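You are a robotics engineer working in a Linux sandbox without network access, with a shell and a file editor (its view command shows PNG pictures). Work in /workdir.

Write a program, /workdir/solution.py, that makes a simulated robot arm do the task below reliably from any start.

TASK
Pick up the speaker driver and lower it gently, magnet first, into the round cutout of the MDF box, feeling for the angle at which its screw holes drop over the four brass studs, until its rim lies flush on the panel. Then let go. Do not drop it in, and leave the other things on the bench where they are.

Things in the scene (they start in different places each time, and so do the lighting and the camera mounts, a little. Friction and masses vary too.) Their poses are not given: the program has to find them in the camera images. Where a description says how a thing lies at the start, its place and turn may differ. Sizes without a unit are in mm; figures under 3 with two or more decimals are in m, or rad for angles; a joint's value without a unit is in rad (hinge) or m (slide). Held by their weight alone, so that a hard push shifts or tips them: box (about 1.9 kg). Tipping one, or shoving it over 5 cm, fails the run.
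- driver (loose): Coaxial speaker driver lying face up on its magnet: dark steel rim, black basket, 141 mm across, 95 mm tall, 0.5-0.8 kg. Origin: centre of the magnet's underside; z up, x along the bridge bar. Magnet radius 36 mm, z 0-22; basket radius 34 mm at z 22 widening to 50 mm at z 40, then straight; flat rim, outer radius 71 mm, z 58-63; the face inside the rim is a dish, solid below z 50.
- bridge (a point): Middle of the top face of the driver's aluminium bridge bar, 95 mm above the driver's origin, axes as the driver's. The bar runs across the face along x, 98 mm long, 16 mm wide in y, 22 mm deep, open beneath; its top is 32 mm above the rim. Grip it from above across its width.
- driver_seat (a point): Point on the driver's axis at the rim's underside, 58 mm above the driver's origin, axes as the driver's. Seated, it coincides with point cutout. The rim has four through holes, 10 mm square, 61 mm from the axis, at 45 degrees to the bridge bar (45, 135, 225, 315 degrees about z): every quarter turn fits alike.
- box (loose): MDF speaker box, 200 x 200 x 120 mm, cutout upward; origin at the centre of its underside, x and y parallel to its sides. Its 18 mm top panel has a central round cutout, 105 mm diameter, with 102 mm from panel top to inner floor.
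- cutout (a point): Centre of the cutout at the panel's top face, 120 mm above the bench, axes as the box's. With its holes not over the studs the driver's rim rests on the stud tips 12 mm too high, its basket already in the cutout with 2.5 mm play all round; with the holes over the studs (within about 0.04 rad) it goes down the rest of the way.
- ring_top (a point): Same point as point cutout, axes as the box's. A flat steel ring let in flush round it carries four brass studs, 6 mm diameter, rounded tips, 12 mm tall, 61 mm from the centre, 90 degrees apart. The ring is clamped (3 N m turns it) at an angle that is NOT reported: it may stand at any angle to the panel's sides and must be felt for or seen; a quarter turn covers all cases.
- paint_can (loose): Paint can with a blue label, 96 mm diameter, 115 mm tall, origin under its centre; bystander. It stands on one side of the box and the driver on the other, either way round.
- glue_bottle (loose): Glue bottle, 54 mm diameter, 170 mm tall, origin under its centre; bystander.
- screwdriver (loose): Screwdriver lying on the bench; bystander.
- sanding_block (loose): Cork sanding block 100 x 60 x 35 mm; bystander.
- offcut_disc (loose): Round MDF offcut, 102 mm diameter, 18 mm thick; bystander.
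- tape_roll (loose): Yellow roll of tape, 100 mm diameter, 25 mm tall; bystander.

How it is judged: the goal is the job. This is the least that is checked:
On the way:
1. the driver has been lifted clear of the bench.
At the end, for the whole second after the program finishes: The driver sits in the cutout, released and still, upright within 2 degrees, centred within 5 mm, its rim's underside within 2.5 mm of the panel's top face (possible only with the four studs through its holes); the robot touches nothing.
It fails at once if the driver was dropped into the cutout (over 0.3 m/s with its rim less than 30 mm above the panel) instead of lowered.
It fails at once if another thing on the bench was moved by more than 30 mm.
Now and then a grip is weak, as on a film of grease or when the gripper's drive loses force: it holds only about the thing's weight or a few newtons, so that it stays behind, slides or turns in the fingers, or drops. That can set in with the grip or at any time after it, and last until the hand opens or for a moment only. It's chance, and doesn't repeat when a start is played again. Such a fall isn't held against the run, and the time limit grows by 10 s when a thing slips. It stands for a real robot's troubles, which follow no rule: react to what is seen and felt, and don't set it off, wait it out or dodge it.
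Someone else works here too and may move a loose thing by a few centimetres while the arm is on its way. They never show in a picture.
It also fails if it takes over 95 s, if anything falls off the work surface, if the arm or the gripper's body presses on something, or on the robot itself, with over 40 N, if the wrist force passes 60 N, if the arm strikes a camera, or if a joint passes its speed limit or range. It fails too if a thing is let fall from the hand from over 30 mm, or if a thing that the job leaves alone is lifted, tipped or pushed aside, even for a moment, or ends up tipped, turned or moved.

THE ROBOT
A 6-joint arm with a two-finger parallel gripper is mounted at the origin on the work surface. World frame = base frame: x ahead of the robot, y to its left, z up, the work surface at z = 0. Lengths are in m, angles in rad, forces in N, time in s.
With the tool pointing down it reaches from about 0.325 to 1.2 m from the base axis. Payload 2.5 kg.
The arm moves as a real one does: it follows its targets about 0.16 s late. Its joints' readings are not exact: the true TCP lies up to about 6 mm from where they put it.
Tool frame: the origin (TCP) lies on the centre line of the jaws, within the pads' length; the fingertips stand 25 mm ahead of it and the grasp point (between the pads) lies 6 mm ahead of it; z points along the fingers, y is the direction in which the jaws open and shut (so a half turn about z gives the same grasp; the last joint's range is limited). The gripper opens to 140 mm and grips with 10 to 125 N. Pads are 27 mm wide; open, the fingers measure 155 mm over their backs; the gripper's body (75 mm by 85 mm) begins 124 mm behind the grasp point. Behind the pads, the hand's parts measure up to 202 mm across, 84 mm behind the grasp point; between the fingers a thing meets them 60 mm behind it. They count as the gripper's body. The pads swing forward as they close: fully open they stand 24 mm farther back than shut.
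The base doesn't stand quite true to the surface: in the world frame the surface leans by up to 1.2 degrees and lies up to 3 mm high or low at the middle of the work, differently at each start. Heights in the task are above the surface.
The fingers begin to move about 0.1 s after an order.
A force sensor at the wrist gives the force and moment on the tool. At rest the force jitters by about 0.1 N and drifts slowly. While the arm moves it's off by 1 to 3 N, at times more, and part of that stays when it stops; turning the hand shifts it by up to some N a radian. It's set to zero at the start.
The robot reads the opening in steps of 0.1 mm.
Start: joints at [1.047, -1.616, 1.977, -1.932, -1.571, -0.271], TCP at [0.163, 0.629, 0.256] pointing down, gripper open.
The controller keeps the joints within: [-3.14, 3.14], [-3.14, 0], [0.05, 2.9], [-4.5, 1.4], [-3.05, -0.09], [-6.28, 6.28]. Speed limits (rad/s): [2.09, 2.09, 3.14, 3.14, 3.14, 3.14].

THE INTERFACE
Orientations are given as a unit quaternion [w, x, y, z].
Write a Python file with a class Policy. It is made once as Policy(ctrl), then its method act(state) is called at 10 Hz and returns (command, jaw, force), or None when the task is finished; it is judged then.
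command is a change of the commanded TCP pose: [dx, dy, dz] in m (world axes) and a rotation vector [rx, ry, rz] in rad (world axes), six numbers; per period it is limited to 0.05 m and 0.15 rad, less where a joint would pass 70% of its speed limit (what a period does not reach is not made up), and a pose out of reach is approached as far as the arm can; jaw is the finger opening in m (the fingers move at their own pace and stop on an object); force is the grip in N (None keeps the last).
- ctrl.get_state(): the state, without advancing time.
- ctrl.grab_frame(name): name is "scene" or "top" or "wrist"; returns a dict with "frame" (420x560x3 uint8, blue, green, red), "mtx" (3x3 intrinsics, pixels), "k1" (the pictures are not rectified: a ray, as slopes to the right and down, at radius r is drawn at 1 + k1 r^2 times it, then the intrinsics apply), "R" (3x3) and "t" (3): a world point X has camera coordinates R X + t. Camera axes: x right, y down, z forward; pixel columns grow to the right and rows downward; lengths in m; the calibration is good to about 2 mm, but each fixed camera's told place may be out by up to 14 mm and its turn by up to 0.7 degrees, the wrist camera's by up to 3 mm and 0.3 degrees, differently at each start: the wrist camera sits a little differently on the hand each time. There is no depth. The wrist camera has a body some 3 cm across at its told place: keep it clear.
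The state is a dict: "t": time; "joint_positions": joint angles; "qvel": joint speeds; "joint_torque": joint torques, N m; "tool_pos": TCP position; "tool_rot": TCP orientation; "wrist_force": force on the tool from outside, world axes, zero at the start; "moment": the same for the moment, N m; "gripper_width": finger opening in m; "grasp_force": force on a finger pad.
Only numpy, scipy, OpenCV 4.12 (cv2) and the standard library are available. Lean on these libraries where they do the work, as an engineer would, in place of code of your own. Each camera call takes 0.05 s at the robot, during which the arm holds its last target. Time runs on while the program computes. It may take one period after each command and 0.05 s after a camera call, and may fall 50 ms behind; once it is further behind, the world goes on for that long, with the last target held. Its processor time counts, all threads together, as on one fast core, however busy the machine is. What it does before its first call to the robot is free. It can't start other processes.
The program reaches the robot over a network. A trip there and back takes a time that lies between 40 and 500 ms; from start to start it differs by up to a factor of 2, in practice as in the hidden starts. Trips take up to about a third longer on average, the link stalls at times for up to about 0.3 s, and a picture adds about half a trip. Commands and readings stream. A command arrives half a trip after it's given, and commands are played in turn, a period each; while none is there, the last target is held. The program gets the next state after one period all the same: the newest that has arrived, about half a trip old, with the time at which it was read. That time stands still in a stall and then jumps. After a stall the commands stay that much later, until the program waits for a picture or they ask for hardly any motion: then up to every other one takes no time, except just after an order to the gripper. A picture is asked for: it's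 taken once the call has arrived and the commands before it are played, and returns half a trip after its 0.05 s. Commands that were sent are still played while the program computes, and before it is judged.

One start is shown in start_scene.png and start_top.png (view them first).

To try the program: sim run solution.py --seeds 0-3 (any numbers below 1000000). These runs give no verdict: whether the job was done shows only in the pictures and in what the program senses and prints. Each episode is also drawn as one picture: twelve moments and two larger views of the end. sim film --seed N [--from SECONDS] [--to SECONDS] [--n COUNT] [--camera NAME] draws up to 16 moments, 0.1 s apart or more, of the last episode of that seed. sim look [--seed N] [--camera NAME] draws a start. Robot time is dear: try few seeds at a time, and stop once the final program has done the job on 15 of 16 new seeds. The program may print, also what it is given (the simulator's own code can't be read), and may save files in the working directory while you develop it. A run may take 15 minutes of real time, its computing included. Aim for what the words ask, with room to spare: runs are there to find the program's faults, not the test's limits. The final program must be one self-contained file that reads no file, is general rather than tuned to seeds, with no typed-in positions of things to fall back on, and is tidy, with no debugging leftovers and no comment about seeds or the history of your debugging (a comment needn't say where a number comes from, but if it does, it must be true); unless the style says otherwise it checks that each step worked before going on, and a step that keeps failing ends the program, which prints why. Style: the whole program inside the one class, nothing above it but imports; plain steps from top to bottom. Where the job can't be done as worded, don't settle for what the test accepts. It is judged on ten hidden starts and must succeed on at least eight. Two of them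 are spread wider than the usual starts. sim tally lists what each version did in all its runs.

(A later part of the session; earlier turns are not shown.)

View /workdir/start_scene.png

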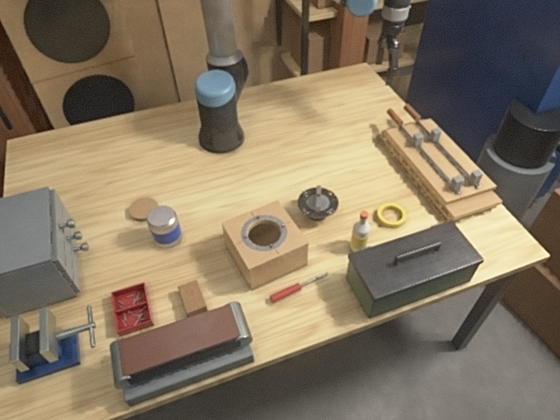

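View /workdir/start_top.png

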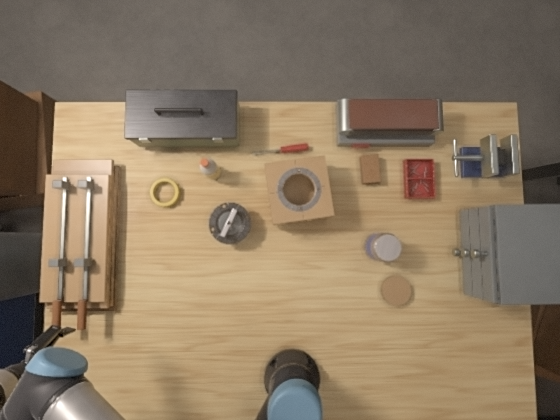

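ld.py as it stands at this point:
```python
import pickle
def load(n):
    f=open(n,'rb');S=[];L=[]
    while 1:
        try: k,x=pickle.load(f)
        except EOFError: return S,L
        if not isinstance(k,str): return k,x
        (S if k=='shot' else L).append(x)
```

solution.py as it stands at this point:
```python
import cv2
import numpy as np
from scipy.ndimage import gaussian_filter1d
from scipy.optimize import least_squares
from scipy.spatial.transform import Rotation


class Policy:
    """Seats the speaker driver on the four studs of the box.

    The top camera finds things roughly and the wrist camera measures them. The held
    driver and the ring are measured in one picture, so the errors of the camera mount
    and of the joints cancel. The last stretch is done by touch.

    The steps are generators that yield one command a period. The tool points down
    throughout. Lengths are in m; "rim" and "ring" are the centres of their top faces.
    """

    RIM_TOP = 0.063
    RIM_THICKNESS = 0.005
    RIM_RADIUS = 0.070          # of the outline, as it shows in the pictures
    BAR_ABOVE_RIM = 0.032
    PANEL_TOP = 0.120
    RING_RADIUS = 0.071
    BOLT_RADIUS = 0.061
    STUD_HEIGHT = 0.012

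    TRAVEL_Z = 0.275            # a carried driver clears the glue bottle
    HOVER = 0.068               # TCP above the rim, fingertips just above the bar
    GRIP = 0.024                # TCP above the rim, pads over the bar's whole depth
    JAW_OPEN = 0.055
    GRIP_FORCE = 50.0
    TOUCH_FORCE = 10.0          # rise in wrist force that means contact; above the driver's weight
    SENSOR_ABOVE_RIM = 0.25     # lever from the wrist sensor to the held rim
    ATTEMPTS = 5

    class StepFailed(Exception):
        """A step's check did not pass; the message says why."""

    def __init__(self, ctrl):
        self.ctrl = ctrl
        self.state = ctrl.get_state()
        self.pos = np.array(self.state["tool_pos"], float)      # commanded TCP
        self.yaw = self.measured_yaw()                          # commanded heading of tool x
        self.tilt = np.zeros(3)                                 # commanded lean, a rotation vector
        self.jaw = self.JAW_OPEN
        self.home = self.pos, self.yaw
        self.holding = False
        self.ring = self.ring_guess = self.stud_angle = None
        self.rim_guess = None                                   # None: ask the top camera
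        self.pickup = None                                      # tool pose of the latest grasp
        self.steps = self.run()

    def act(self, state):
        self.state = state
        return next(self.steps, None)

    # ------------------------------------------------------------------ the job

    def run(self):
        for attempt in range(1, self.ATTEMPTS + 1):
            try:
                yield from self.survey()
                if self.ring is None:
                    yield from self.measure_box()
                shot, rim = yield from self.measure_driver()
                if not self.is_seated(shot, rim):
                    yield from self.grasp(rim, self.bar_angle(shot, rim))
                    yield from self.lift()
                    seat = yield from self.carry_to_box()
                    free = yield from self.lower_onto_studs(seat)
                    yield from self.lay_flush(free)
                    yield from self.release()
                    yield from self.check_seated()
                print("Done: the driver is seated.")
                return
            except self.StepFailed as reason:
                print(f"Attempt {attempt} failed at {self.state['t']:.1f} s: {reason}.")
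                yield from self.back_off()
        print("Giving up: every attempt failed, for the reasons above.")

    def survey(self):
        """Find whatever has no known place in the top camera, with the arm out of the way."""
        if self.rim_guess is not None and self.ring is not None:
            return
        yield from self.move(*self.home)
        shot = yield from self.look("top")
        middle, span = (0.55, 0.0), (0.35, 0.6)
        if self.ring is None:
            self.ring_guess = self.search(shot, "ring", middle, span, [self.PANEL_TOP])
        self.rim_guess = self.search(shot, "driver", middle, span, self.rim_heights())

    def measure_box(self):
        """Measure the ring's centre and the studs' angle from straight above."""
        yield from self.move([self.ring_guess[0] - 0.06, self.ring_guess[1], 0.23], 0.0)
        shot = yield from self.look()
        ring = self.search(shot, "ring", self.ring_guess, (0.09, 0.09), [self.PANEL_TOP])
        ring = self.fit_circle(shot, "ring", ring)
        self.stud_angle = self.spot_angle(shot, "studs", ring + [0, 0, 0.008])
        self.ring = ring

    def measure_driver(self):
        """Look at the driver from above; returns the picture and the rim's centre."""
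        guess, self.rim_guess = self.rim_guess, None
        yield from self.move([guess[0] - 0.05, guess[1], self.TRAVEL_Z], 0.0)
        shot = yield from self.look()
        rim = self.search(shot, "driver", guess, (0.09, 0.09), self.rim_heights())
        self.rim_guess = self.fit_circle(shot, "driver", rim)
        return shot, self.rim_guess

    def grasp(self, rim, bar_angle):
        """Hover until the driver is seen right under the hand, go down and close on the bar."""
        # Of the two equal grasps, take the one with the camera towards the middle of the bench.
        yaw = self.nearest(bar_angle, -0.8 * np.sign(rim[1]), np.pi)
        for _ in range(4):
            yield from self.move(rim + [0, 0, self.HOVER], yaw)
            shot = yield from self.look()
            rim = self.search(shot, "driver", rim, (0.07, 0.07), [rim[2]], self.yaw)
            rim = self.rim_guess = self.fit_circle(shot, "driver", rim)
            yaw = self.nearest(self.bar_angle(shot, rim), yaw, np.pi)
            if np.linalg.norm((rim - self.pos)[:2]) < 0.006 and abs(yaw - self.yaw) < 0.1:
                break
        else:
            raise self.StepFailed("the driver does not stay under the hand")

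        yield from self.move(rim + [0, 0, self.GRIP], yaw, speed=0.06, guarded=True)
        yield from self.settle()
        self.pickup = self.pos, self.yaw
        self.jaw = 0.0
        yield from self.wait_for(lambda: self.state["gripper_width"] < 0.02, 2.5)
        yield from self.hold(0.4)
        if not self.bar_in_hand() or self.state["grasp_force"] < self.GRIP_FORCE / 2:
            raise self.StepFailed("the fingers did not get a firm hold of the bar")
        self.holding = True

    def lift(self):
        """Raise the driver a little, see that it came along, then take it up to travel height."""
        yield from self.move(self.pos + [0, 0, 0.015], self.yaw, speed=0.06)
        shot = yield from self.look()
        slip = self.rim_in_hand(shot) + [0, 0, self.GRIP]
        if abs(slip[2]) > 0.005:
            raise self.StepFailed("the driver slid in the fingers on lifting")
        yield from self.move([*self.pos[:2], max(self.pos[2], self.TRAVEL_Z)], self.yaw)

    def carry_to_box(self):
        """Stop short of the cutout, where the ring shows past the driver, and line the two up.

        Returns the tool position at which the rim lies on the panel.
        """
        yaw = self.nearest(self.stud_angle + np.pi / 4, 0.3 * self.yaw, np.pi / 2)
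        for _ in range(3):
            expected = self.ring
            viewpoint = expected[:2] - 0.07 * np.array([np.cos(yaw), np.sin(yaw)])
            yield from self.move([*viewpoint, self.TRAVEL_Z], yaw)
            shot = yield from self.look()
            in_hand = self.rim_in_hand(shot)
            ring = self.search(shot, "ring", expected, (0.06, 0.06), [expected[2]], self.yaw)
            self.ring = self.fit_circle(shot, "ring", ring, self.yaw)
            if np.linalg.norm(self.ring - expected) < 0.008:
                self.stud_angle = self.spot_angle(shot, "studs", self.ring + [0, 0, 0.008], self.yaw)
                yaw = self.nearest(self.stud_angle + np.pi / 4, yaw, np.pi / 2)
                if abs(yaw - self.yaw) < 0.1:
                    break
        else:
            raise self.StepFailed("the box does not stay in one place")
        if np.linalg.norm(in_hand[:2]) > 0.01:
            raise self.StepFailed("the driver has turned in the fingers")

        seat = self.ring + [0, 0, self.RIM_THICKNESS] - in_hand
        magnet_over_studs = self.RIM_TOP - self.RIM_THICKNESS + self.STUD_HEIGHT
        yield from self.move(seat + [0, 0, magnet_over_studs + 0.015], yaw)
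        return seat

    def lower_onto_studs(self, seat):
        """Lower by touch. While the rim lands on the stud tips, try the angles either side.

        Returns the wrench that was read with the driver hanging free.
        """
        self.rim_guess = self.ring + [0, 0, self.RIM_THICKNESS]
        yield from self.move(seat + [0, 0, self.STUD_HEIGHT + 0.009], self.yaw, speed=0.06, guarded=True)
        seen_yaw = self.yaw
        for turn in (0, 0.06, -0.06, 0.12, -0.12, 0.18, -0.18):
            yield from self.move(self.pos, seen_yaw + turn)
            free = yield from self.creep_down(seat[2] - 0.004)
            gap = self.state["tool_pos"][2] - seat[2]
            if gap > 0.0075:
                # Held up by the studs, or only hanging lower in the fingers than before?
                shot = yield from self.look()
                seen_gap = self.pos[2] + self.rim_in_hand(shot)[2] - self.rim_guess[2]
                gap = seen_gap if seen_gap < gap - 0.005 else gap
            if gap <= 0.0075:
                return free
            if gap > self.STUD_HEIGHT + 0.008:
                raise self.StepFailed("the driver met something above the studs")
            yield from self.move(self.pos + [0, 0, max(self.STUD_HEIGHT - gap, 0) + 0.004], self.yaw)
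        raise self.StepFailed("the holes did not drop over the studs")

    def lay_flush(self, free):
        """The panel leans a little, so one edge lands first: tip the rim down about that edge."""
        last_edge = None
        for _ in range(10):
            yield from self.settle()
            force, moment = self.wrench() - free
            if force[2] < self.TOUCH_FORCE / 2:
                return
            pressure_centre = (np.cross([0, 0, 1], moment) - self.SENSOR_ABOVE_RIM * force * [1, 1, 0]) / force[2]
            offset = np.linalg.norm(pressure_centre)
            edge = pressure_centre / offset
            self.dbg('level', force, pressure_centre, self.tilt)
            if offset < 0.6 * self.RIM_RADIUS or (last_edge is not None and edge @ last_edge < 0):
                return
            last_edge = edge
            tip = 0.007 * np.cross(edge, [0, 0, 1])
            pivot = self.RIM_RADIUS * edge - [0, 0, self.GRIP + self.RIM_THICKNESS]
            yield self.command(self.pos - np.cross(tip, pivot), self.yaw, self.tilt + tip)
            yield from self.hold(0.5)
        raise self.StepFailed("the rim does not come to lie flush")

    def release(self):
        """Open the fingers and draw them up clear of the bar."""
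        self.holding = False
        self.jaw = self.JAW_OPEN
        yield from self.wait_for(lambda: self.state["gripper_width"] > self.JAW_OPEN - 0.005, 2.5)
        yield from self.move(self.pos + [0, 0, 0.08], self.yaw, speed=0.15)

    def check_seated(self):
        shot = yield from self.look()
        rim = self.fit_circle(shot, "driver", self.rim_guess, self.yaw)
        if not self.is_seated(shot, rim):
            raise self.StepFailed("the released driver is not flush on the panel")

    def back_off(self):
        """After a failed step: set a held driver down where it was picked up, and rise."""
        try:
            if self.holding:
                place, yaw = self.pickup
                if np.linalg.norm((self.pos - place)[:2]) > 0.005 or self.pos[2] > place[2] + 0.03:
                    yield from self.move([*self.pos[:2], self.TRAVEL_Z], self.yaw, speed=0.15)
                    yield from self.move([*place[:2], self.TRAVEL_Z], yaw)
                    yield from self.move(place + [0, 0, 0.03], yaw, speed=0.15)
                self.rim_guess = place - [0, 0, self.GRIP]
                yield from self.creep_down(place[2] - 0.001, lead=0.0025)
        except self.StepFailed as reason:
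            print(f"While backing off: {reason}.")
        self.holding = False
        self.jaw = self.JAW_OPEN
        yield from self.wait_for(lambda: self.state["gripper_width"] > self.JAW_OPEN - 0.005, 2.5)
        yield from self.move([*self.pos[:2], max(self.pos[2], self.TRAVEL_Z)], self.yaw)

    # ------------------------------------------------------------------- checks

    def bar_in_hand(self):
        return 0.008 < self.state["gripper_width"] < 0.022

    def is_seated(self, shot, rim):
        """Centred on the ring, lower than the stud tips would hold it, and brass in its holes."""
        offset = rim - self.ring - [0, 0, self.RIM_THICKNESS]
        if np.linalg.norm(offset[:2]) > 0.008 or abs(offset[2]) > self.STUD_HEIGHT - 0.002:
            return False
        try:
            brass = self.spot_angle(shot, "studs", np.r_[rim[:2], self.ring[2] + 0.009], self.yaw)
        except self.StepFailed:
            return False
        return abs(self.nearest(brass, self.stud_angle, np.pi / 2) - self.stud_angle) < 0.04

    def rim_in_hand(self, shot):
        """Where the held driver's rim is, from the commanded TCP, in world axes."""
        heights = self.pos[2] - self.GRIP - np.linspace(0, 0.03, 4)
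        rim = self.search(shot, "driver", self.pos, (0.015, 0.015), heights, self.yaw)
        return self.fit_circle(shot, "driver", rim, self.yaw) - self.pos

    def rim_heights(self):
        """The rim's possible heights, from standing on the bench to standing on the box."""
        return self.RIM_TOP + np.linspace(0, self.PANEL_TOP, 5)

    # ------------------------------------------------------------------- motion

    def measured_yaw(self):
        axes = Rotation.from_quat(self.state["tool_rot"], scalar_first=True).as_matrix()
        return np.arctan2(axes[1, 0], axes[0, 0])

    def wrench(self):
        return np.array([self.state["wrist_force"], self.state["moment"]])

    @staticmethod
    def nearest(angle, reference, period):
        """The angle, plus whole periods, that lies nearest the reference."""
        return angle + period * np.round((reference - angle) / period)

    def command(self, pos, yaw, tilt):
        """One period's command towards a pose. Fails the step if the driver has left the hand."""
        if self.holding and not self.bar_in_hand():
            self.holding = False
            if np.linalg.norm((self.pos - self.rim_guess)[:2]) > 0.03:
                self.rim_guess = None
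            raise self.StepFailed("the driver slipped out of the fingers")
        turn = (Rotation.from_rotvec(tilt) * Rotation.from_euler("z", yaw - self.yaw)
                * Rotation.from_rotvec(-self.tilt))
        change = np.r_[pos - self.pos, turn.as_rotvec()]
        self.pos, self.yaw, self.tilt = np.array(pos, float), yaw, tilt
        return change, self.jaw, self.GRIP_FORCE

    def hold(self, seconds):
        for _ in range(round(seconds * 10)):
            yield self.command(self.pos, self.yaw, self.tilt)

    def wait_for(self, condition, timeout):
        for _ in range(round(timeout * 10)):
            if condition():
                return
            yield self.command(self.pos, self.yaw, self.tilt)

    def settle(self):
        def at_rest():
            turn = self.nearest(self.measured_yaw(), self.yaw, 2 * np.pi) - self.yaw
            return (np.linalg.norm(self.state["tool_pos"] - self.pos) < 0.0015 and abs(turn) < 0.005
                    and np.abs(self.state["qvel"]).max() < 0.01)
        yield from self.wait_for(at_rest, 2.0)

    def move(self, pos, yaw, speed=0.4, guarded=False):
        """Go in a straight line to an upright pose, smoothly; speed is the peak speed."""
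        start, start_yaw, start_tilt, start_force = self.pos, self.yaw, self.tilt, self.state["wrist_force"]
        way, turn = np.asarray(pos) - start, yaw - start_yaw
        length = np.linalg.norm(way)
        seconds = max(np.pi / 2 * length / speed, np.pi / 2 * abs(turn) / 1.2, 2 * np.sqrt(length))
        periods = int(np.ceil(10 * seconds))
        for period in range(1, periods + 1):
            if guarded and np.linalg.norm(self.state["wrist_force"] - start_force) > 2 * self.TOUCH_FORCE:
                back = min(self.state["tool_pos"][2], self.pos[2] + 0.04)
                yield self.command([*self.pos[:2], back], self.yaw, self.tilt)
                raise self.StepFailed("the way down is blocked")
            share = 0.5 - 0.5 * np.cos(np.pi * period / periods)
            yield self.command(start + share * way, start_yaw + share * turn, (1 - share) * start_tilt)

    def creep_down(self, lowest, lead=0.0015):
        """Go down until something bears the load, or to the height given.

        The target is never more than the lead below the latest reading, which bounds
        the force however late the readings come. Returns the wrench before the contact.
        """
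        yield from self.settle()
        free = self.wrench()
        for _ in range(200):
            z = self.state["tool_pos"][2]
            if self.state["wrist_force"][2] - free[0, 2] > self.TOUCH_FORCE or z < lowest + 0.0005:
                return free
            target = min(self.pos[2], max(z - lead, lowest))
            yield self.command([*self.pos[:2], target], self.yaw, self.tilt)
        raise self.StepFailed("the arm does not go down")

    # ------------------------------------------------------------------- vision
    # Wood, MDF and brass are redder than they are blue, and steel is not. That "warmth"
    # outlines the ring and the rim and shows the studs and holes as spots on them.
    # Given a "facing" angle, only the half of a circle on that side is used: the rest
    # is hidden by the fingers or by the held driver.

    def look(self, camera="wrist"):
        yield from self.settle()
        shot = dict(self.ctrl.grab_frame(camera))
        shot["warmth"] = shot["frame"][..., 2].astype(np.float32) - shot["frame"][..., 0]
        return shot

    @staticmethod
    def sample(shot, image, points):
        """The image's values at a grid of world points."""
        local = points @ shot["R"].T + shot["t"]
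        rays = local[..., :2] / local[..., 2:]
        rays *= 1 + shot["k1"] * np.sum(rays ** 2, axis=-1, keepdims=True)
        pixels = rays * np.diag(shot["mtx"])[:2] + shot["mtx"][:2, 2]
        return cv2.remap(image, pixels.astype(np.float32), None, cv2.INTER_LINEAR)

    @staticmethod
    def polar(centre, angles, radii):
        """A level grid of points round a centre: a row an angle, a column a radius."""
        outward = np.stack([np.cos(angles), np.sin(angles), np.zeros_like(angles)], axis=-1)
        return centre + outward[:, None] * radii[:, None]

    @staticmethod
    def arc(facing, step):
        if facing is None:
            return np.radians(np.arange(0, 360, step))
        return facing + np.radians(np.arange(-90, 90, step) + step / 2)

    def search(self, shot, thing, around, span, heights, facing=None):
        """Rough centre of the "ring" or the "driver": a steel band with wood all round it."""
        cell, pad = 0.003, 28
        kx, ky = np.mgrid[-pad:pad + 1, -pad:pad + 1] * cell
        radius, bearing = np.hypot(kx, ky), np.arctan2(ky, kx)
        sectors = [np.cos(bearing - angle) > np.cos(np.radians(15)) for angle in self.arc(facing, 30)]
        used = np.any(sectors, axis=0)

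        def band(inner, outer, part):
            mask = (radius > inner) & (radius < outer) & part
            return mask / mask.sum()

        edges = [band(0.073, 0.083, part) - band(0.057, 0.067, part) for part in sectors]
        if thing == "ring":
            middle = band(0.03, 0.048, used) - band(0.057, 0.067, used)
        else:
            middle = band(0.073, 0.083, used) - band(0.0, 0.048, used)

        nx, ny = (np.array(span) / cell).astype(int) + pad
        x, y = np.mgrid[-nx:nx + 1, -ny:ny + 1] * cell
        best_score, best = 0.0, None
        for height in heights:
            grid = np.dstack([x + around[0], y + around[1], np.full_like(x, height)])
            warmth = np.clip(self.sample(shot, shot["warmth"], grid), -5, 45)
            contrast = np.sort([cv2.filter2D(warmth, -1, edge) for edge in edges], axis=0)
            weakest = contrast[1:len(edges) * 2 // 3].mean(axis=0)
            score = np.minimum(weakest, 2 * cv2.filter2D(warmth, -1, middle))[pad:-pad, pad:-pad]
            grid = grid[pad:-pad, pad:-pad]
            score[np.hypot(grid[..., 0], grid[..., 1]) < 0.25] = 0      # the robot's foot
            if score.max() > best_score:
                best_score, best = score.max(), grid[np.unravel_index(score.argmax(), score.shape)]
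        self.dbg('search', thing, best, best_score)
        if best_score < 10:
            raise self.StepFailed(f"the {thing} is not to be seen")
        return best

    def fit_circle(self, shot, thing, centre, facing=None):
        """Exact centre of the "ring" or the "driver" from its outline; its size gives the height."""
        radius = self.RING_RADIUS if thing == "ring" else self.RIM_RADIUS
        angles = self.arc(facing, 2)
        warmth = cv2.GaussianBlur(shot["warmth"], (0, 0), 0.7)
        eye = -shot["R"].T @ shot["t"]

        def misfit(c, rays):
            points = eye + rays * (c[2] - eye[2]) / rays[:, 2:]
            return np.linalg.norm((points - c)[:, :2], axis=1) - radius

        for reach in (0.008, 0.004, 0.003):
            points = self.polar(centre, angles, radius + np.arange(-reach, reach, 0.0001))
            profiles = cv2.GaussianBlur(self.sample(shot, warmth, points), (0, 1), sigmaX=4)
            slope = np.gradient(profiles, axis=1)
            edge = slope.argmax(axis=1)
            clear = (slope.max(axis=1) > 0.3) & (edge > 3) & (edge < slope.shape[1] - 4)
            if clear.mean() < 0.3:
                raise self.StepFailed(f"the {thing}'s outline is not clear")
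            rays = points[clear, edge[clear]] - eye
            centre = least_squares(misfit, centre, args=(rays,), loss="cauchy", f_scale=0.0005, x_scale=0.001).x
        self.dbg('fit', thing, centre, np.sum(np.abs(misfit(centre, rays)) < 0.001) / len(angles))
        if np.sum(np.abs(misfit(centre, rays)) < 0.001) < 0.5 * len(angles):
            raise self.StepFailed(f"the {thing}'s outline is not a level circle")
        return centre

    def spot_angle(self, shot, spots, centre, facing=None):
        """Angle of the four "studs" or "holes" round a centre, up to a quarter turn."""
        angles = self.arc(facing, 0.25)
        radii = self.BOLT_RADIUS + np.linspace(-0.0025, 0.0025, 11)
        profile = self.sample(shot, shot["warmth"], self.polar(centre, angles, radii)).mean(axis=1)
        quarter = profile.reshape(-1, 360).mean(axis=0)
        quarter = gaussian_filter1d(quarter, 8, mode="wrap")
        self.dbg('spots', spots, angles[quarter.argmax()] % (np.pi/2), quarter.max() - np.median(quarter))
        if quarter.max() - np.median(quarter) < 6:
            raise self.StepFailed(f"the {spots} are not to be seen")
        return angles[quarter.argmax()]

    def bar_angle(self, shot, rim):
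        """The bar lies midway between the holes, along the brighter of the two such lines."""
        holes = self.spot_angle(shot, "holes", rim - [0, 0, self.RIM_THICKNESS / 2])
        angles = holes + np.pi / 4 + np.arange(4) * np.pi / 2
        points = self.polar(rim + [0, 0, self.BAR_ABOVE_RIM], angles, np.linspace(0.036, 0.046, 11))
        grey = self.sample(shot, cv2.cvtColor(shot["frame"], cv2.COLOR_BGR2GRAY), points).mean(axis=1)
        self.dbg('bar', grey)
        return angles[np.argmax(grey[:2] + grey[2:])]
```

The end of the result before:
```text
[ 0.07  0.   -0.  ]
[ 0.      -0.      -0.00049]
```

```bash
cd /workdir; python3 - <<'E'
s=open('solution.py').read()
def rep(a,b):
    global s
    assert s.count(a)==1,a
    s=s.replace(a,b)
rep('''            yield self.command(self.pos - np.cross(tip, pivot), self.yaw, self.tilt + tip)
            yield from self.hold(0.5)
''','''            before = self.measured_rotation()
            yield self.command(self.pos - np.cross(tip, pivot), self.yaw, self.tilt + tip)
            yield from self.wait_for(lambda: (self.measured_rotation() * before.inv()).magnitude() > 0.003, 1.2)
''')
rep('''    def measured_yaw(self):
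        axes = Rotation.from_quat(self.state["tool_rot"], scalar_first=True).as_matrix()
''','''    def measured_rotation(self):
        return Rotation.from_quat(self.state["tool_rot"], scalar_first=True)

    def measured_yaw(self):
        axes = self.measured_rotation().as_matrix()
''')
open('solution.py','w').write(s)
E
cat solution.py wrap.txt > dev.py; sim run dev.py --seeds 6-10
```

```text
seed 6: ran (26.25 s, 0.57 s of it while the program computed)
  peaks (forces smoothed over 0.04 s; joint_speed as a share of its limit): {'wrist_N': 16.34, 'joint_speed': 0.41}
  printed:
    /workdir/d/r_183892244.pkl
      3.9 fit ring [0.5452 0.074  0.1268] 1.0
      3.9 spots studs 1.466 33.884
      6.4 fit driver [ 0.4174 -0.3205  0.0722] 0.922
      6.4 spots holes 0.785 35.113
      8.0 fit driver [ 0.4188 -0.3205  0.0722] 0.789
      8.0 spots holes 0.777 28.755
      11.5 fit driver [ 0.4188 -0.3211  0.0852] 0.944
      11.5 inhand [  0.0702  -0.5707 -26.0351]
      14.9 fit driver [0.4914 0.0296 0.2488] 0.856
      14.9 inhand [  0.5972  -0.2877 -26.198 ]
      14.9 fit ring [0.546  0.074  0.1265] 1.0
      14.9 spots studs 1.464 36.75
      22.7 creep end above lowest 4.036 [-2.2878  0.5286  6.4934]
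      22.7 level [-2.4545  0.6689 11.5993] [0.0023 0.0322 0.    ] [0. 0. 0.]
      24.6 fit driver [0.5475 0.0749 0.135 ] 1.0
      24.6 spots studs 1.47 35.117
    Done: the driver is seated.
seed 7: ran (25.5 s, 0.65 s of it while the program computed)
  peaks (forces smoothed over 0.04 s; joint_speed as a share of its limit): {'wrist_N': 14.81, 'joint_speed': 0.59}
  printed:
    /workdir/d/r_183892254.pkl
      4.0 fit ring [ 0.4152 -0.0695  0.1206] 1.0
      4.0 spots studs 1.414 38.255
      6.2 fit driver [0.5855 0.2668 0.0706] 0.922
      6.2 spots holes 1.265 36.008
      8.5 fit driver [0.5867 0.2673 0.0711] 0.794
      8.5 spots holes 1.257 27.439
      11.8 fit driver [0.5864 0.2672 0.0841] 0.944
      11.8 inhand [ -0.2217  -0.0312 -26.0405]
      14.9 fit driver [ 0.3737 -0.0127  0.2438] 0.856
      14.9 inhand [ -0.4131   0.1722 -31.1553]
      14.9 fit ring [ 0.4155 -0.069   0.1207] 1.0
      14.9 spots studs 1.412 35.143
      21.8 creep end above lowest 3.763 [-3.1723 -0.6411  4.752 ]
      22.0 level [-3.6898  1.4967 20.0114] [0.0161 0.0324 0.    ] [0. 0. 0.]
      23.9 fit driver [ 0.4166 -0.0701  0.1263] 1.0
      23.9 spots studs 1.414 32.883
    Done: the driver is seated.
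seed 8: ran (31.87 s, 0.7 s of it while the program computed)
  peaks (forces smoothed over 0.04 s; joint_speed as a share of its limit): {'wrist_N': 25.65, 'joint_speed': 0.52}; upsets: ['driver was moved 16 mm at 7.9 s']
  printed:
    /workdir/d/r_183892247.pkl
      4.2 fit ring [0.5584 0.0054 0.1225] 1.0
      4.2 spots studs 0.545 40.697
      6.2 fit driver [0.442 0.285 0.067] 0.906
      6.2 spots holes 0.698 33.31
      9.3 fit driver [0.4524 0.2991 0.0667] 0.739
      9.3 spots holes 0.702 26.038
      10.3 fit driver [0.4525 0.2994 0.0666] 0.806
      10.3 spots holes 0.685 23.363
      14.0 fit driver [0.452  0.2993 0.0807] 0.944
      14.0 inhand [ -0.4849  -0.1155 -24.9391]
      17.6 fit driver [0.4901 0.0221 0.2501] 0.867
      17.6 inhand [ -0.3303   0.0817 -24.8654]
      17.6 fit ring [0.5582 0.0054 0.1224] 1.0
      17.6 spots studs 0.548 42.384
      25.7 creep end above lowest 4.364 [-2.3294  2.4532  8.8337]
      25.7 level [-1.9454  1.0458 13.9484] [-0.0704  0.0093  0.    ] [0. 0. 0.]
      28.3 level [-5.392   1.4426 30.235 ] [-0.0355  0.0079  0.    ] [0.0009 0.0069 0.    ]
      30.2 fit driver [0.5599 0.0054 0.1317] 1.0
      30.2 spots studs 0.55 39.565
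    Done: the driver is seated.
seed 9: ran (28.87 s, 0.7 s of it while the program computed)
  peaks (forces smoothed over 0.04 s; joint_speed as a share of its limit): {'wrist_N': 16.06, 'joint_speed': 0.58}; upsets: ['driver was moved 22 mm at 8.2 s']
  printed:
    /workdir/d/r_183892240.pkl
      4.1 fit ring [0.658  0.0349 0.1209] 0.994
      4.1 spots studs 0.009 34.465
      6.4 fit driver [ 0.382  -0.2508  0.0718] 0.911
      6.4 spots holes 0.977 28.102
      9.7 fit driver [ 0.3642 -0.2579  0.0709] 0.711
      9.7 spots holes 0.973 29.559
      10.7 fit driver [ 0.3641 -0.258   0.071 ] 0.789
      10.7 spots holes 0.973 26.6
      14.2 fit driver [ 0.365  -0.2574  0.0847] 0.956
      14.2 inhand [  0.9315   0.6695 -25.2837]
      17.3 fit driver [ 0.6095 -0.0157  0.2494] 0.867
      17.3 inhand [  0.5901  -0.67   -25.6437]
      17.3 fit ring [0.6595 0.036  0.1205] 1.0
      17.3 spots studs 0.007 35.109
      24.8 creep end above lowest 3.648 [-1.2202  1.0945  3.8289]
      24.8 level [-0.9693  1.5984 10.4492] [-0.0392 -0.0304  0.    ] [0. 0. 0.]
      25.3 level [-3.5686  0.077  21.7355] [-0.0182 -0.0232  0.    ] [-0.0043  0.0055  0.    ]
      27.3 fit driver [0.6606 0.037  0.1312] 1.0
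      27.3 spots studs 0.009 30.25
    Done: the driver is seated.
seed 10: ran (34.65 s, 0.68 s of it while the program computed)
  peaks (forces smoothed over 0.04 s; joint_speed as a share of its limit): {'wrist_N': 19.02, 'joint_speed': 0.41}
  printed:
    /workdir/d/r_184153462.pkl
      4.1 fit ring [0.5992 0.0074 0.1209] 1.0
      4.1 spots studs 0.257 45.329
      6.6 fit driver [0.3964 0.3113 0.0706] 0.911
      6.6 spots holes 0.716 34.261
      8.3 fit driver [0.3972 0.3115 0.0706] 0.794
      8.3 spots holes 0.702 23.756
      12.0 fit driver [0.3968 0.3125 0.0842] 0.944
      12.0 inhand [ -0.4356   1.0382 -25.3747]
    Attempt 1 failed at 12.7 s: the driver slipped out of the fingers.
      14.9 fit driver [0.3952 0.3128 0.0706] 0.922
      14.9 spots holes 0.702 36.787
      16.7 fit driver [0.3961 0.313  0.0705] 0.789
      16.7 spots holes 0.694 23.693
      20.3 fit driver [0.3957 0.314  0.0841] 0.933
      20.3 inhand [ -0.4115   1.009  -25.4156]
      23.3 fit driver [0.539  0.0437 0.2487] 0.878
      23.3 inhand [  0.2717   1.0542 -26.3399]
      23.3 fit ring [0.6004 0.008  0.1208] 1.0
      23.3 spots studs 0.255 43.881
      30.9 creep end above lowest 2.927 [-2.0755  0.6808  6.0566]
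      31.1 level [-4.5607  1.3888 23.723 ] [-0.0137  0.0028  0.    ] [0. 0. 0.]
      33.0 fit driver [0.6019 0.0074 0.1269] 1.0
      33.0 spots studs 0.253 43.777
    Done: the driver is seated.
seed 6 drawn, picture: /workdir/pics/film_17_6.png
seed 7 drawn, picture: /workdir/pics/film_17_7.png
seed 8 drawn, picture: /workdir/pics/film_17_8.png
seed 9 drawn, picture: /workdir/pics/film_17_9.png
seed 10 drawn, picture: /workdir/pics/film_17_10.png
5 run
```

```bash
cd /workdir; python3 - <<'E'
from ld import load
import numpy as np,cv2
np.set_printoptions(precision=1,suppress=True)
for n,a,b in(('182068878',10,19),('183892254',11.6,15),('184153462',11,13.2),('182069855',9.5,11.3)):
    S,L=load(f'd/r_{n}.pkl');print(n)
    for st,p,y,j,g in L:
        if a<=st['t']<=b: print('%.2f z%.0f Fz%.1f w%.1f g%.1f'%(st['t'],st['tool_pos'][2]*1e3,st['wrist_force'][2],st['gripper_width']*1e3,st['grasp_force']),end=' | ')
    print()
E
```

```text
182068878
10.03 z96 Fz0.3 w55.0 g0.0 | 10.12 z96 Fz0.2 w55.0 g0.0 | 10.24 z96 Fz-0.0 w40.9 g0.0 | 10.32 z96 Fz0.2 w22.2 g0.0 | 10.43 z96 Fz1.0 w13.8 g52.3 | 10.48 z96 Fz1.0 w13.8 g52.2 | 10.64 z96 Fz0.9 w13.8 g52.2 | 10.74 z96 Fz0.8 w13.8 g52.2 | 10.83 z96 Fz1.1 w13.8 g52.2 | 10.94 z96 Fz1.2 w13.8 g52.2 | 11.03 z96 Fz-2.0 w13.8 g52.0 | 11.12 z97 Fz-5.3 w13.8 g51.5 | 11.22 z99 Fz-5.2 w13.8 g51.5 | 11.34 z105 Fz-4.3 w13.8 g51.5 | 11.44 z108 Fz-4.4 w13.8 g51.5 | 11.53 z110 Fz-4.5 w13.8 g51.5 | 11.63 z111 Fz-5.1 w13.8 g51.5 | 11.97 z111 Fz-4.9 w13.8 g51.5 | 12.07 z111 Fz-5.6 w13.8 g51.5 | 12.18 z113 Fz-6.4 w13.8 g51.5 | 12.22 z117 Fz-6.1 w13.8 g51.5 | 12.38 z138 Fz-2.6 w13.8 g51.5 | 12.47 z147 Fz-3.7 w13.8 g51.6 | 12.58 z158 Fz-7.9 w13.8 g51.5 | 12.68 z179 Fz-5.9 w13.8 g51.5 | 12.78 z202 Fz-4.8 w13.8 g51.5 | 12.86 z224 Fz-4.7 w13.8 g51.5 | 12.98 z251 Fz-4.2 w13.8 g51.5 | 13.08 z265 Fz-4.0 w13.8 g51.5 | 13.18 z271 Fz-4.3 w13.8 g51.5 | 13.27 z273 Fz-5.3 w13.8 g51.6 | 13.38 z274 Fz-5.3 w13.8 g51.6 | 13.47 z274 Fz-5.2 w13.8 g51.6 | 13.57 z275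 Fz-5.7 w13.8 g51.6 | 13.68 z275 Fz-5.2 w13.8 g51.5 | 13.76 z275 Fz-3.0 w13.8 g51.5 | 13.88 z275 Fz-4.2 w13.8 g51.5 | 13.97 z275 Fz-7.0 w13.8 g51.5 | 14.07 z275 Fz-5.3 w13.8 g51.5 | 14.18 z274 Fz-3.9 w13.8 g51.5 | 14.27 z275 Fz-4.7 w13.8 g51.5 | 14.37 z275 Fz-3.2 w13.8 g51.6 | 14.47 z275 Fz-4.9 w13.8 g51.5 | 14.57 z275 Fz-4.8 w13.8 g51.6 | 14.59 z275 Fz-4.5 w13.8 g51.6 | 14.59 z275 Fz-4.5 w13.8 g51.6 | 14.88 z274 Fz-4.7 w13.8 g51.5 | 15.32 z275 Fz-2.8 w13.8 g50.2 | 15.43 z274 Fz-4.3 w13.5 g54.3 | 15.52 z273 Fz-3.8 w13.5 g54.3 | 15.60 z271 Fz-5.3 w13.5 g54.3 | 15.72 z265 Fz-4.6 w13.5 g54.3 | 15.82 z257 Fz-5.4 w13.5 g54.3 | 15.92 z250 Fz-6.0 w13.5 g54.3 | 16.02 z245 Fz-5.2 w13.5 g54.3 | 16.12 z243 Fz-4.1 w13.5 g54.3 | 16.22 z242 Fz-4.1 w13.5 g54.3 | 16.31 z240 Fz-5.0 w13.5 g54.3 | 16.43 z237 Fz-5.1 w13.5 g54.3 | 16.52 z234 Fz-4.5 w13.5 g54.3 | 16.62 z230 Fz-5.4 w13.5 g54.3 | 16.70 z226 Fz-5.1 w13.5 g54.3 | 16.82 z220 Fz-5.2 w13.5 g54.3 | 16.93 z214 Fz-4.1 w13.5 g54.3 | 17.00 z210 Fz-5.6 w13.5 g54.3 | 17.05 z207 Fz-5.0 w13.5 g54.3 | 17.23 z198 Fz-5.5 w13.5 g54.3 | 17.32 z195 Fz-5.5 w13.5 g54.3 | 17.43 z192 Fz-4.9 w13.5 g54.3 | 17.52 z189 Fz-5.3 w13.5 g54.3 | 17.62 z185 Fz-5.9 w13.5 g54.3 | 17.72 z182 Fz-5.3 w13.5 g54.3 | 17.82 z180 Fz-5.3 w13.5 g54.3 | 17.91 z178 Fz-4.9 w13.5 g54.3 | 18.02 z178 Fz-5.2 w13.5 g54.3 | 18.12 z177 Fz-5.2 w13.5 g54.3 | 18.22 z177 Fz-5.0 w13.5 g54.3 | 18.32 z177 Fz-5.1 w13.5 g54.3 | 18.42 z176 Fz-4.9 w13.5 g54.3 | 18.52 z176 Fz-4.9 w13.5 g54.3 | 18.62 z175 Fz-4.9 w13.5 g54.3 | 18.73 z175 Fz-4.8 w13.5 g54.3 | 18.82 z174 Fz-5.0 w13.5 g54.3 | 18.92 z174 Fz-4.8 w13.5 g54.3 | 
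183892254
11.72 z109 Fz-6.6 w14.0 g49.7 | 11.80 z109 Fz-7.0 w14.0 g49.7 | 12.18 z109 Fz-7.5 w13.3 g57.8 | 12.28 z110 Fz-8.2 w13.3 g57.8 | 12.38 z113 Fz-9.0 w13.3 g57.8 | 12.48 z122 Fz-9.3 w13.3 g57.8 | 12.58 z138 Fz-10.4 w13.3 g57.8 | 12.68 z159 Fz-8.2 w13.3 g57.8 | 12.78 z187 Fz-6.9 w13.3 g57.9 | 12.88 z214 Fz-5.4 w13.3 g57.9 | 12.98 z239 Fz-5.0 w13.3 g57.9 | 13.08 z257 Fz-4.4 w13.3 g57.9 | 13.18 z268 Fz-5.7 w13.3 g57.9 | 13.28 z272 Fz-6.8 w13.3 g57.9 | 13.38 z274 Fz-7.6 w13.3 g57.9 | 13.48 z274 Fz-8.0 w13.3 g57.9 | 13.57 z275 Fz-8.0 w13.3 g57.9 | 13.68 z275 Fz-7.8 w13.3 g57.9 | 13.78 z275 Fz-7.2 w13.3 g57.9 | 13.87 z275 Fz-9.3 w13.3 g57.9 | 13.98 z275 Fz-8.3 w13.3 g57.8 | 14.07 z275 Fz-7.2 w13.3 g57.8 | 14.18 z275 Fz-6.1 w13.3 g57.8 | 14.27 z275 Fz-7.0 w13.3 g57.8 | 14.38 z275 Fz-7.7 w13.3 g57.8 | 14.47 z275 Fz-7.8 w13.3 g57.8 | 14.58 z274 Fz-7.7 w13.3 g57.8 | 14.68 z274 Fz-7.6 w13.3 g57.8 | 14.78 z274 Fz-7.4 w13.3 g57.8 | 14.88 z274 Fz-7.1 w13.3 g57.8 | 
184153462
11.07 z95 Fz0.2 w14.0 g53.4 | 11.18 z95 Fz0.2 w14.0 g53.4 | 11.29 z95 Fz-0.8 w14.0 g53.3 | 11.38 z95 Fz-7.5 w14.0 g52.6 | 11.49 z97 Fz-7.6 w14.0 g52.5 | 11.57 z101 Fz-7.2 w14.0 g52.5 | 11.68 z106 Fz-7.0 w14.0 g52.5 | 11.78 z108 Fz-6.7 w14.0 g52.5 | 11.88 z109 Fz-6.9 w14.0 g52.5 | 11.99 z109 Fz-7.4 w14.0 g52.5 | 12.36 z109 Fz-3.3 w14.0 g49.2 | 12.44 z109 Fz-2.9 w13.3 g48.8 | 12.55 z111 Fz-3.6 w13.2 g48.7 | 12.65 z117 Fz-4.4 w12.7 g48.7 | 12.74 z129 Fz1.0 w3.5 g0.0 | 12.83 z147 Fz-1.0 w0.0 g0.0 | 12.93 z172 Fz0.3 w0.0 g0.0 | 12.96 z178 Fz2.4 w0.0 g0.0 | 13.16 z204 Fz0.6 w34.8 g0.0 | 
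182069855
9.57 z83 Fz0.4 w55.0 g0.0 | 9.67 z83 Fz0.6 w55.0 g0.0 | 9.75 z83 Fz0.2 w40.9 g0.0 | 9.86 z83 Fz16.4 w14.5 g37.4 | 9.97 z83 Fz3.0 w14.2 g50.1 | 10.07 z83 Fz4.1 w14.2 g50.3 | 10.16 z83 Fz3.1 w14.3 g47.5 | 10.27 z83 Fz2.8 w14.9 g31.8 | 10.37 z83 Fz2.7 w14.9 g31.6 | 10.46 z83 Fz0.9 w14.9 g31.4 | 10.57 z84 Fz-2.3 w14.9 g30.5 | 10.64 z86 Fz-2.7 w14.9 g28.7 | 10.77 z92 Fz-1.8 w14.9 g24.8 | 10.87 z95 Fz-1.6 w14.6 g26.9 | 10.95 z97 Fz-1.7 w14.4 g30.7 | 11.07 z97 Fz-2.1 w14.4 g30.7 |
```

```bash
cd /workdir; python3 - <<'E'
s=open('solution.py').read()
def rep(a,b):
    global s
    assert s.count(a)==1,a
    s=s.replace(a,b)
rep('''    JAW_OPEN = 0.055
''','''    NEAREST = 0.335             # closest the tool may come to the base axis
    JAW_OPEN = 0.055
''')
rep('''self.pickup = None                                      # tool pose of the latest grasp''','''self.pickup = None                                      # tool pose of a grasp on the bench''')
rep('''        self.pickup = self.pos, self.yaw
''','''        if self.pickup is None or self.pos[2] < self.pickup[0][2] + 0.006:
            self.pickup = self.pos, self.yaw
''')
rep('''        if abs(slip[2]) > 0.005:''','''        if np.abs(slip).max() > 0.006:''')
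rep('''        yaw = self.nearest(self.stud_angle + np.pi / 4, 0.3 * self.yaw, np.pi / 2)
        for _ in range(3):
            expected = self.ring
            viewpoint = expected[:2] - 0.07 * np.array([np.cos(yaw), np.sin(yaw)])
            yield from self.move([*viewpoint, self.TRAVEL_Z], yaw)
''','''        def viewpoint(yaw):
            return self.ring[:2] - 0.07 * np.array([np.cos(yaw), np.sin(yaw)])

        fitting = self.nearest(self.stud_angle + np.pi / 4, 0.0, np.pi / 2) + np.pi / 2 * np.arange(-1, 2)
        yaw = min(fitting, key=lambda a: (np.linalg.norm(viewpoint(a)) < self.NEAREST, abs(a - self.yaw / 2)))
        for _ in range(3):
            expected = self.ring
            yield from self.move([*viewpoint(yaw), self.TRAVEL_Z], yaw)
''')
rep('''            yield from self.settle()
            force, moment''','''            yield from self.hold(0.3)
            force, moment''')
rep('''            before = self.measured_rotation()
            yield self.command(self.pos - np.cross(tip, pivot), self.yaw, self.tilt + tip)
''','''            ease = [0, 0, (force[2] - self.TOUCH_FORCE) / self.ARM_STIFFNESS]
            before = self.measured_rotation()
            yield self.command(self.pos - np.cross(tip, pivot) + ease, self.yaw, self.tilt + tip)
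''')
rep('''    ATTEMPTS = 5
''','''    ARM_STIFFNESS = 14000.0     # N/m, vertical
    ATTEMPTS = 5
''')
rep("lead=0.0015","lead=0.001")
rep("lead=0.0025","lead=0.002")
rep('''        length = np.linalg.norm(way)
''','''        length = np.linalg.norm(way)
        closest = np.linalg.norm(np.linspace(start, pos, 20)[:, :2], axis=1).min()
        speed = min(speed, 0.9 * max(closest, self.NEAREST))        # spares the base joint
''')
rep('''            yield self.command(start + share * way, start_yaw''','''            point = start + share * way
            point[:2] *= max(1.0, self.NEAREST / np.linalg.norm(point[:2]))
            yield self.command(point, start_yaw''')
rep('''        yield from self.wait_for(at_rest, 2.0)
''','''        yield from self.wait_for(at_rest, 2.0)
        if np.linalg.norm(self.state["tool_pos"] - self.pos) > 0.005:
            self.pos = np.array(self.state["tool_pos"], float)
            self.yaw = self.nearest(self.measured_yaw(), self.yaw, 2 * np.pi)
            raise self.StepFailed("the arm did not get to its target")
''')
rep("set a held driver down where it was picked up, and rise","set a held driver down where it stood on the bench, and rise")
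open('solution.py','w').write(s)
E
cat > inj.txt <<'E'

_Q=Policy
class Policy(_Q):
    MODE='@@'
    done=False
    def carry_to_box(s):
        seat=yield from super().carry_to_box()
        if s.done: return seat
        s.done=True
        if s.MODE=='yaw':
            yield from s.move(s.pos,s.yaw+.11)
        if s.MODE=='onbox':
            p=seat+[0,0,.058]-.07*np.array([np.cos(s.yaw),np.sin(s.yaw),0])
            yield from s.move([*p[:2],s.pos[2]],s.yaw); yield from s.move(p+[0,0,.02],s.yaw); yield from s.settle()
            s.holding=False; s.jaw=.03; yield from s.hold(1); s.rim_guess=None
            raise s.StepFailed('injected: dropped on the panel')
        if s.MODE=='studs':
            yield from s.move(seat+[0,0,.03],s.yaw+.4,speed=.06); yield from s.creep_down(seat[2])
            s.rim_guess = s.ring + [0, 0, .005]
            yield from s.release(); yield from s.check_seated()
        if s.MODE=='edge':
            p=seat+[0,0,.058]-.035*np.array([np.cos(s.yaw),np.sin(s.yaw),0])
            yield from s.move([*p[:2],s.pos[2]],s.yaw); yield from s.move(p+[0,0,.015],s.yaw); yield from s.settle()
            s.holding=False; s.jaw=.055; yield from s.hold(1); s.rim_guess=None
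            raise s.StepFailed('injected: dropped on the edge')
        return seat
E
i=11; for m in yaw onbox studs; do (cat solution.py wrap.txt; sed "s/@@/$m/" inj.txt) > dev_$m.py; sim run dev_$m.py --seeds $i; i=$((i+1)); done
```

```text
seed 11: ran (47.41 s, 0.8 s of it while the program computed)
  peaks (forces smoothed over 0.04 s; joint_speed as a share of its limit): {'wrist_N': 17.03, 'joint_speed': 0.39}
  printed:
    /workdir/d/r_185791349.pkl
      4.3 fit ring [0.6387 0.0023 0.1186] 1.0
      4.3 spots studs 1.091 38.793
      6.8 fit driver [0.4429 0.3917 0.0591] 0.928
      6.8 spots holes 0.938 39.107
      9.6 fit driver [0.4432 0.3965 0.0581] 0.778
      9.6 spots holes 0.938 30.617
      13.2 fit driver [0.4412 0.3963 0.0582] 0.956
      13.2 inhand [ -1.9847  -0.153  -38.9271]
    Attempt 1 failed at 13.2 s: the driver slid in the fingers on lifting.
      13.9 creep end above lowest 14.259 [-3.7789  0.0073  6.8878]
      17.7 fit driver [0.4408 0.3913 0.059 ] 0.922
      17.7 spots holes 0.938 37.492
      20.6 fit driver [0.4411 0.3961 0.058 ] 0.783
      20.6 spots holes 0.938 30.373
      24.3 fit driver [0.4391 0.3958 0.0722] 0.956
      24.3 inhand [ -2.0041  -0.2666 -24.8323]
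      27.5 fit driver [0.6157 0.0688 0.2498] 0.856
      27.5 inhand [ -1.9608  -0.1892 -25.2393]
      27.5 fit ring [0.638  0.0064 0.1186] 1.0
      27.5 spots studs 1.093 39.775
      33.4 creep end above lowest 14.863 [-3.0636  1.2978  6.3531]
      33.4 fit driver [0.6389 0.0053 0.135 ] 0.978
      33.4 inhand [ -1.03    -1.2494 -23.8513]
      35.8 creep end above lowest 14.916 [-2.5841  1.4979  5.0402]
      35.8 fit driver [0.6389 0.0052 0.135 ] 0.967
      35.8 inhand [ -1.0326  -1.3342 -23.8885]
      42.7 creep end above lowest 3.316 [-0.655   1.3548  6.8167]
      43.0 level [-5.729   1.8568 22.36  ] [-0.043 -0.001  0.   ] [0. 0. 0.]
      43.7 level [-4.1647  0.9216 16.4558] [-0.023   0.0056  0.    ] [-0.0002  0.007   0.    ]
      45.7 fit driver [0.6383 0.0054 0.1257] 0.989
      45.7 spots studs 1.102 37.423
    Done: the driver is seated.
seed 11 drawn, picture: /workdir/pics/film_18_11.png
1 run
seed 12: ran (45.26 s, 1.38 s of it while the program computed)
  peaks (forces smoothed over 0.04 s; joint_speed as a share of its limit): {'wrist_N': 12.81, 'joint_speed': 0.44}
  printed:
    /workdir/d/r_186301996.pkl
      4.1 fit ring [0.576  0.0349 0.125 ] 1.0
      4.1 spots studs 1.527 43.157
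      6.1 fit driver [0.4443 0.3308 0.0644] 0.917
      6.1 spots holes 1.457 36.882
      7.9 fit driver [0.4449 0.3317 0.0643] 0.794
      7.9 spots holes 1.444 30.937
      11.3 fit driver [0.4448 0.3313 0.0776] 0.944
      11.3 inhand [ -0.0186  -0.4166 -25.7103]
      14.3 fit driver [ 0.5247 -0.0121  0.2491] 0.867
      14.3 inhand [  0.2369   0.2796 -25.9236]
      14.3 fit ring [0.5758 0.0354 0.1249] 1.0
      14.3 spots studs 1.534 40.036
    Attempt 1 failed at 17.4 s: injected: dropped on the panel.
      25.5 fit driver [ 0.532  -0.0008  0.1894] 0.828
      25.5 spots holes 1.475 32.216
      27.3 fit driver [0.5322 0.0002 0.1894] 0.739
      27.3 spots holes 1.444 17.556
      31.0 fit driver [0.5322 0.0001 0.202 ] 0.822
      31.0 inhand [  0.0203  -0.0731 -26.389 ]
      32.8 fit driver [ 0.5246 -0.0123  0.2484] 0.878
      32.8 inhand [  0.0807  -0.0266 -26.6232]
      32.8 fit ring [0.5757 0.0353 0.1248] 1.0
      32.8 spots studs 1.532 41.009
      41.5 creep end above lowest 3.115 [-2.5771  1.038   5.318 ]
      41.8 level [-3.8419  1.2872 18.1643] [-0.0079 -0.0181  0.    ] [0. 0. 0.]
      43.7 fit driver [0.5766 0.0365 0.133 ] 1.0
      43.7 spots studs 1.529 39.622
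    Done: the driver is seated.
seed 12 drawn, picture: /workdir/pics/film_19_12.png
1 run
seed 13: ran (31.25 s, 0.97 s of it while the program computed)
  peaks (forces smoothed over 0.04 s; joint_speed as a share of its limit): {'wrist_N': 9.55, 'joint_speed': 0.43}; upsets: ['driver was moved 32 mm at 2.4 s']
  printed:
    /workdir/d/r_186735229.pkl
      4.3 fit ring [ 0.4987 -0.0457  0.1242] 0.983
      4.3 spots studs 1.54 40.981
      6.7 fit driver [0.4076 0.3033 0.0715] 0.917
      6.7 spots holes 0.148 32.197
      8.7 fit driver [0.4062 0.3037 0.071 ] 0.772
      8.7 spots holes 0.148 26.168
      12.4 fit driver [0.4042 0.302  0.0849] 0.933
      12.4 inhand [ -2.0021  -1.6385 -25.1251]
      15.6 fit driver [0.4487 0.0043 0.2493] 0.867
      15.6 inhand [ -2.045   -0.9984 -25.6696]
      15.6 fit ring [ 0.4966 -0.0455  0.1242] 1.0
      15.6 spots studs 1.542 44.132
      23.9 creep end above lowest 10.888 [-1.6023  1.6035  5.2209]
      25.8 fit driver [ 0.4988 -0.0468  0.1427] 0.978
    Attempt 1 failed at 25.8 s: the released driver is not flush on the panel.
      27.8 fit driver [ 0.498  -0.0469  0.143 ] 0.983
      27.8 spots holes 0.375 3.669
    Attempt 2 failed at 27.8 s: the holes are not to be seen.
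      28.6 fit driver [ 0.498  -0.047   0.1431] 0.972
      28.6 spots holes 0.371 3.901
    Attempt 3 failed at 28.6 s: the holes are not to be seen.
      29.1 fit driver [ 0.498 -0.047  0.143] 0.961
      29.1 spots holes 0.371 3.891
    Attempt 4 failed at 29.1 s: the holes are not to be seen.
      29.5 fit driver [ 0.498  -0.047   0.1431] 0.972
      29.5 spots holes 0.375 4.007
    Attempt 5 failed at 29.5 s: the holes are not to be seen.
    Giving up: every attempt failed, for the reasons above.
seed 13 drawn, picture: /workdir/pics/film_20_13.png
1 run
```

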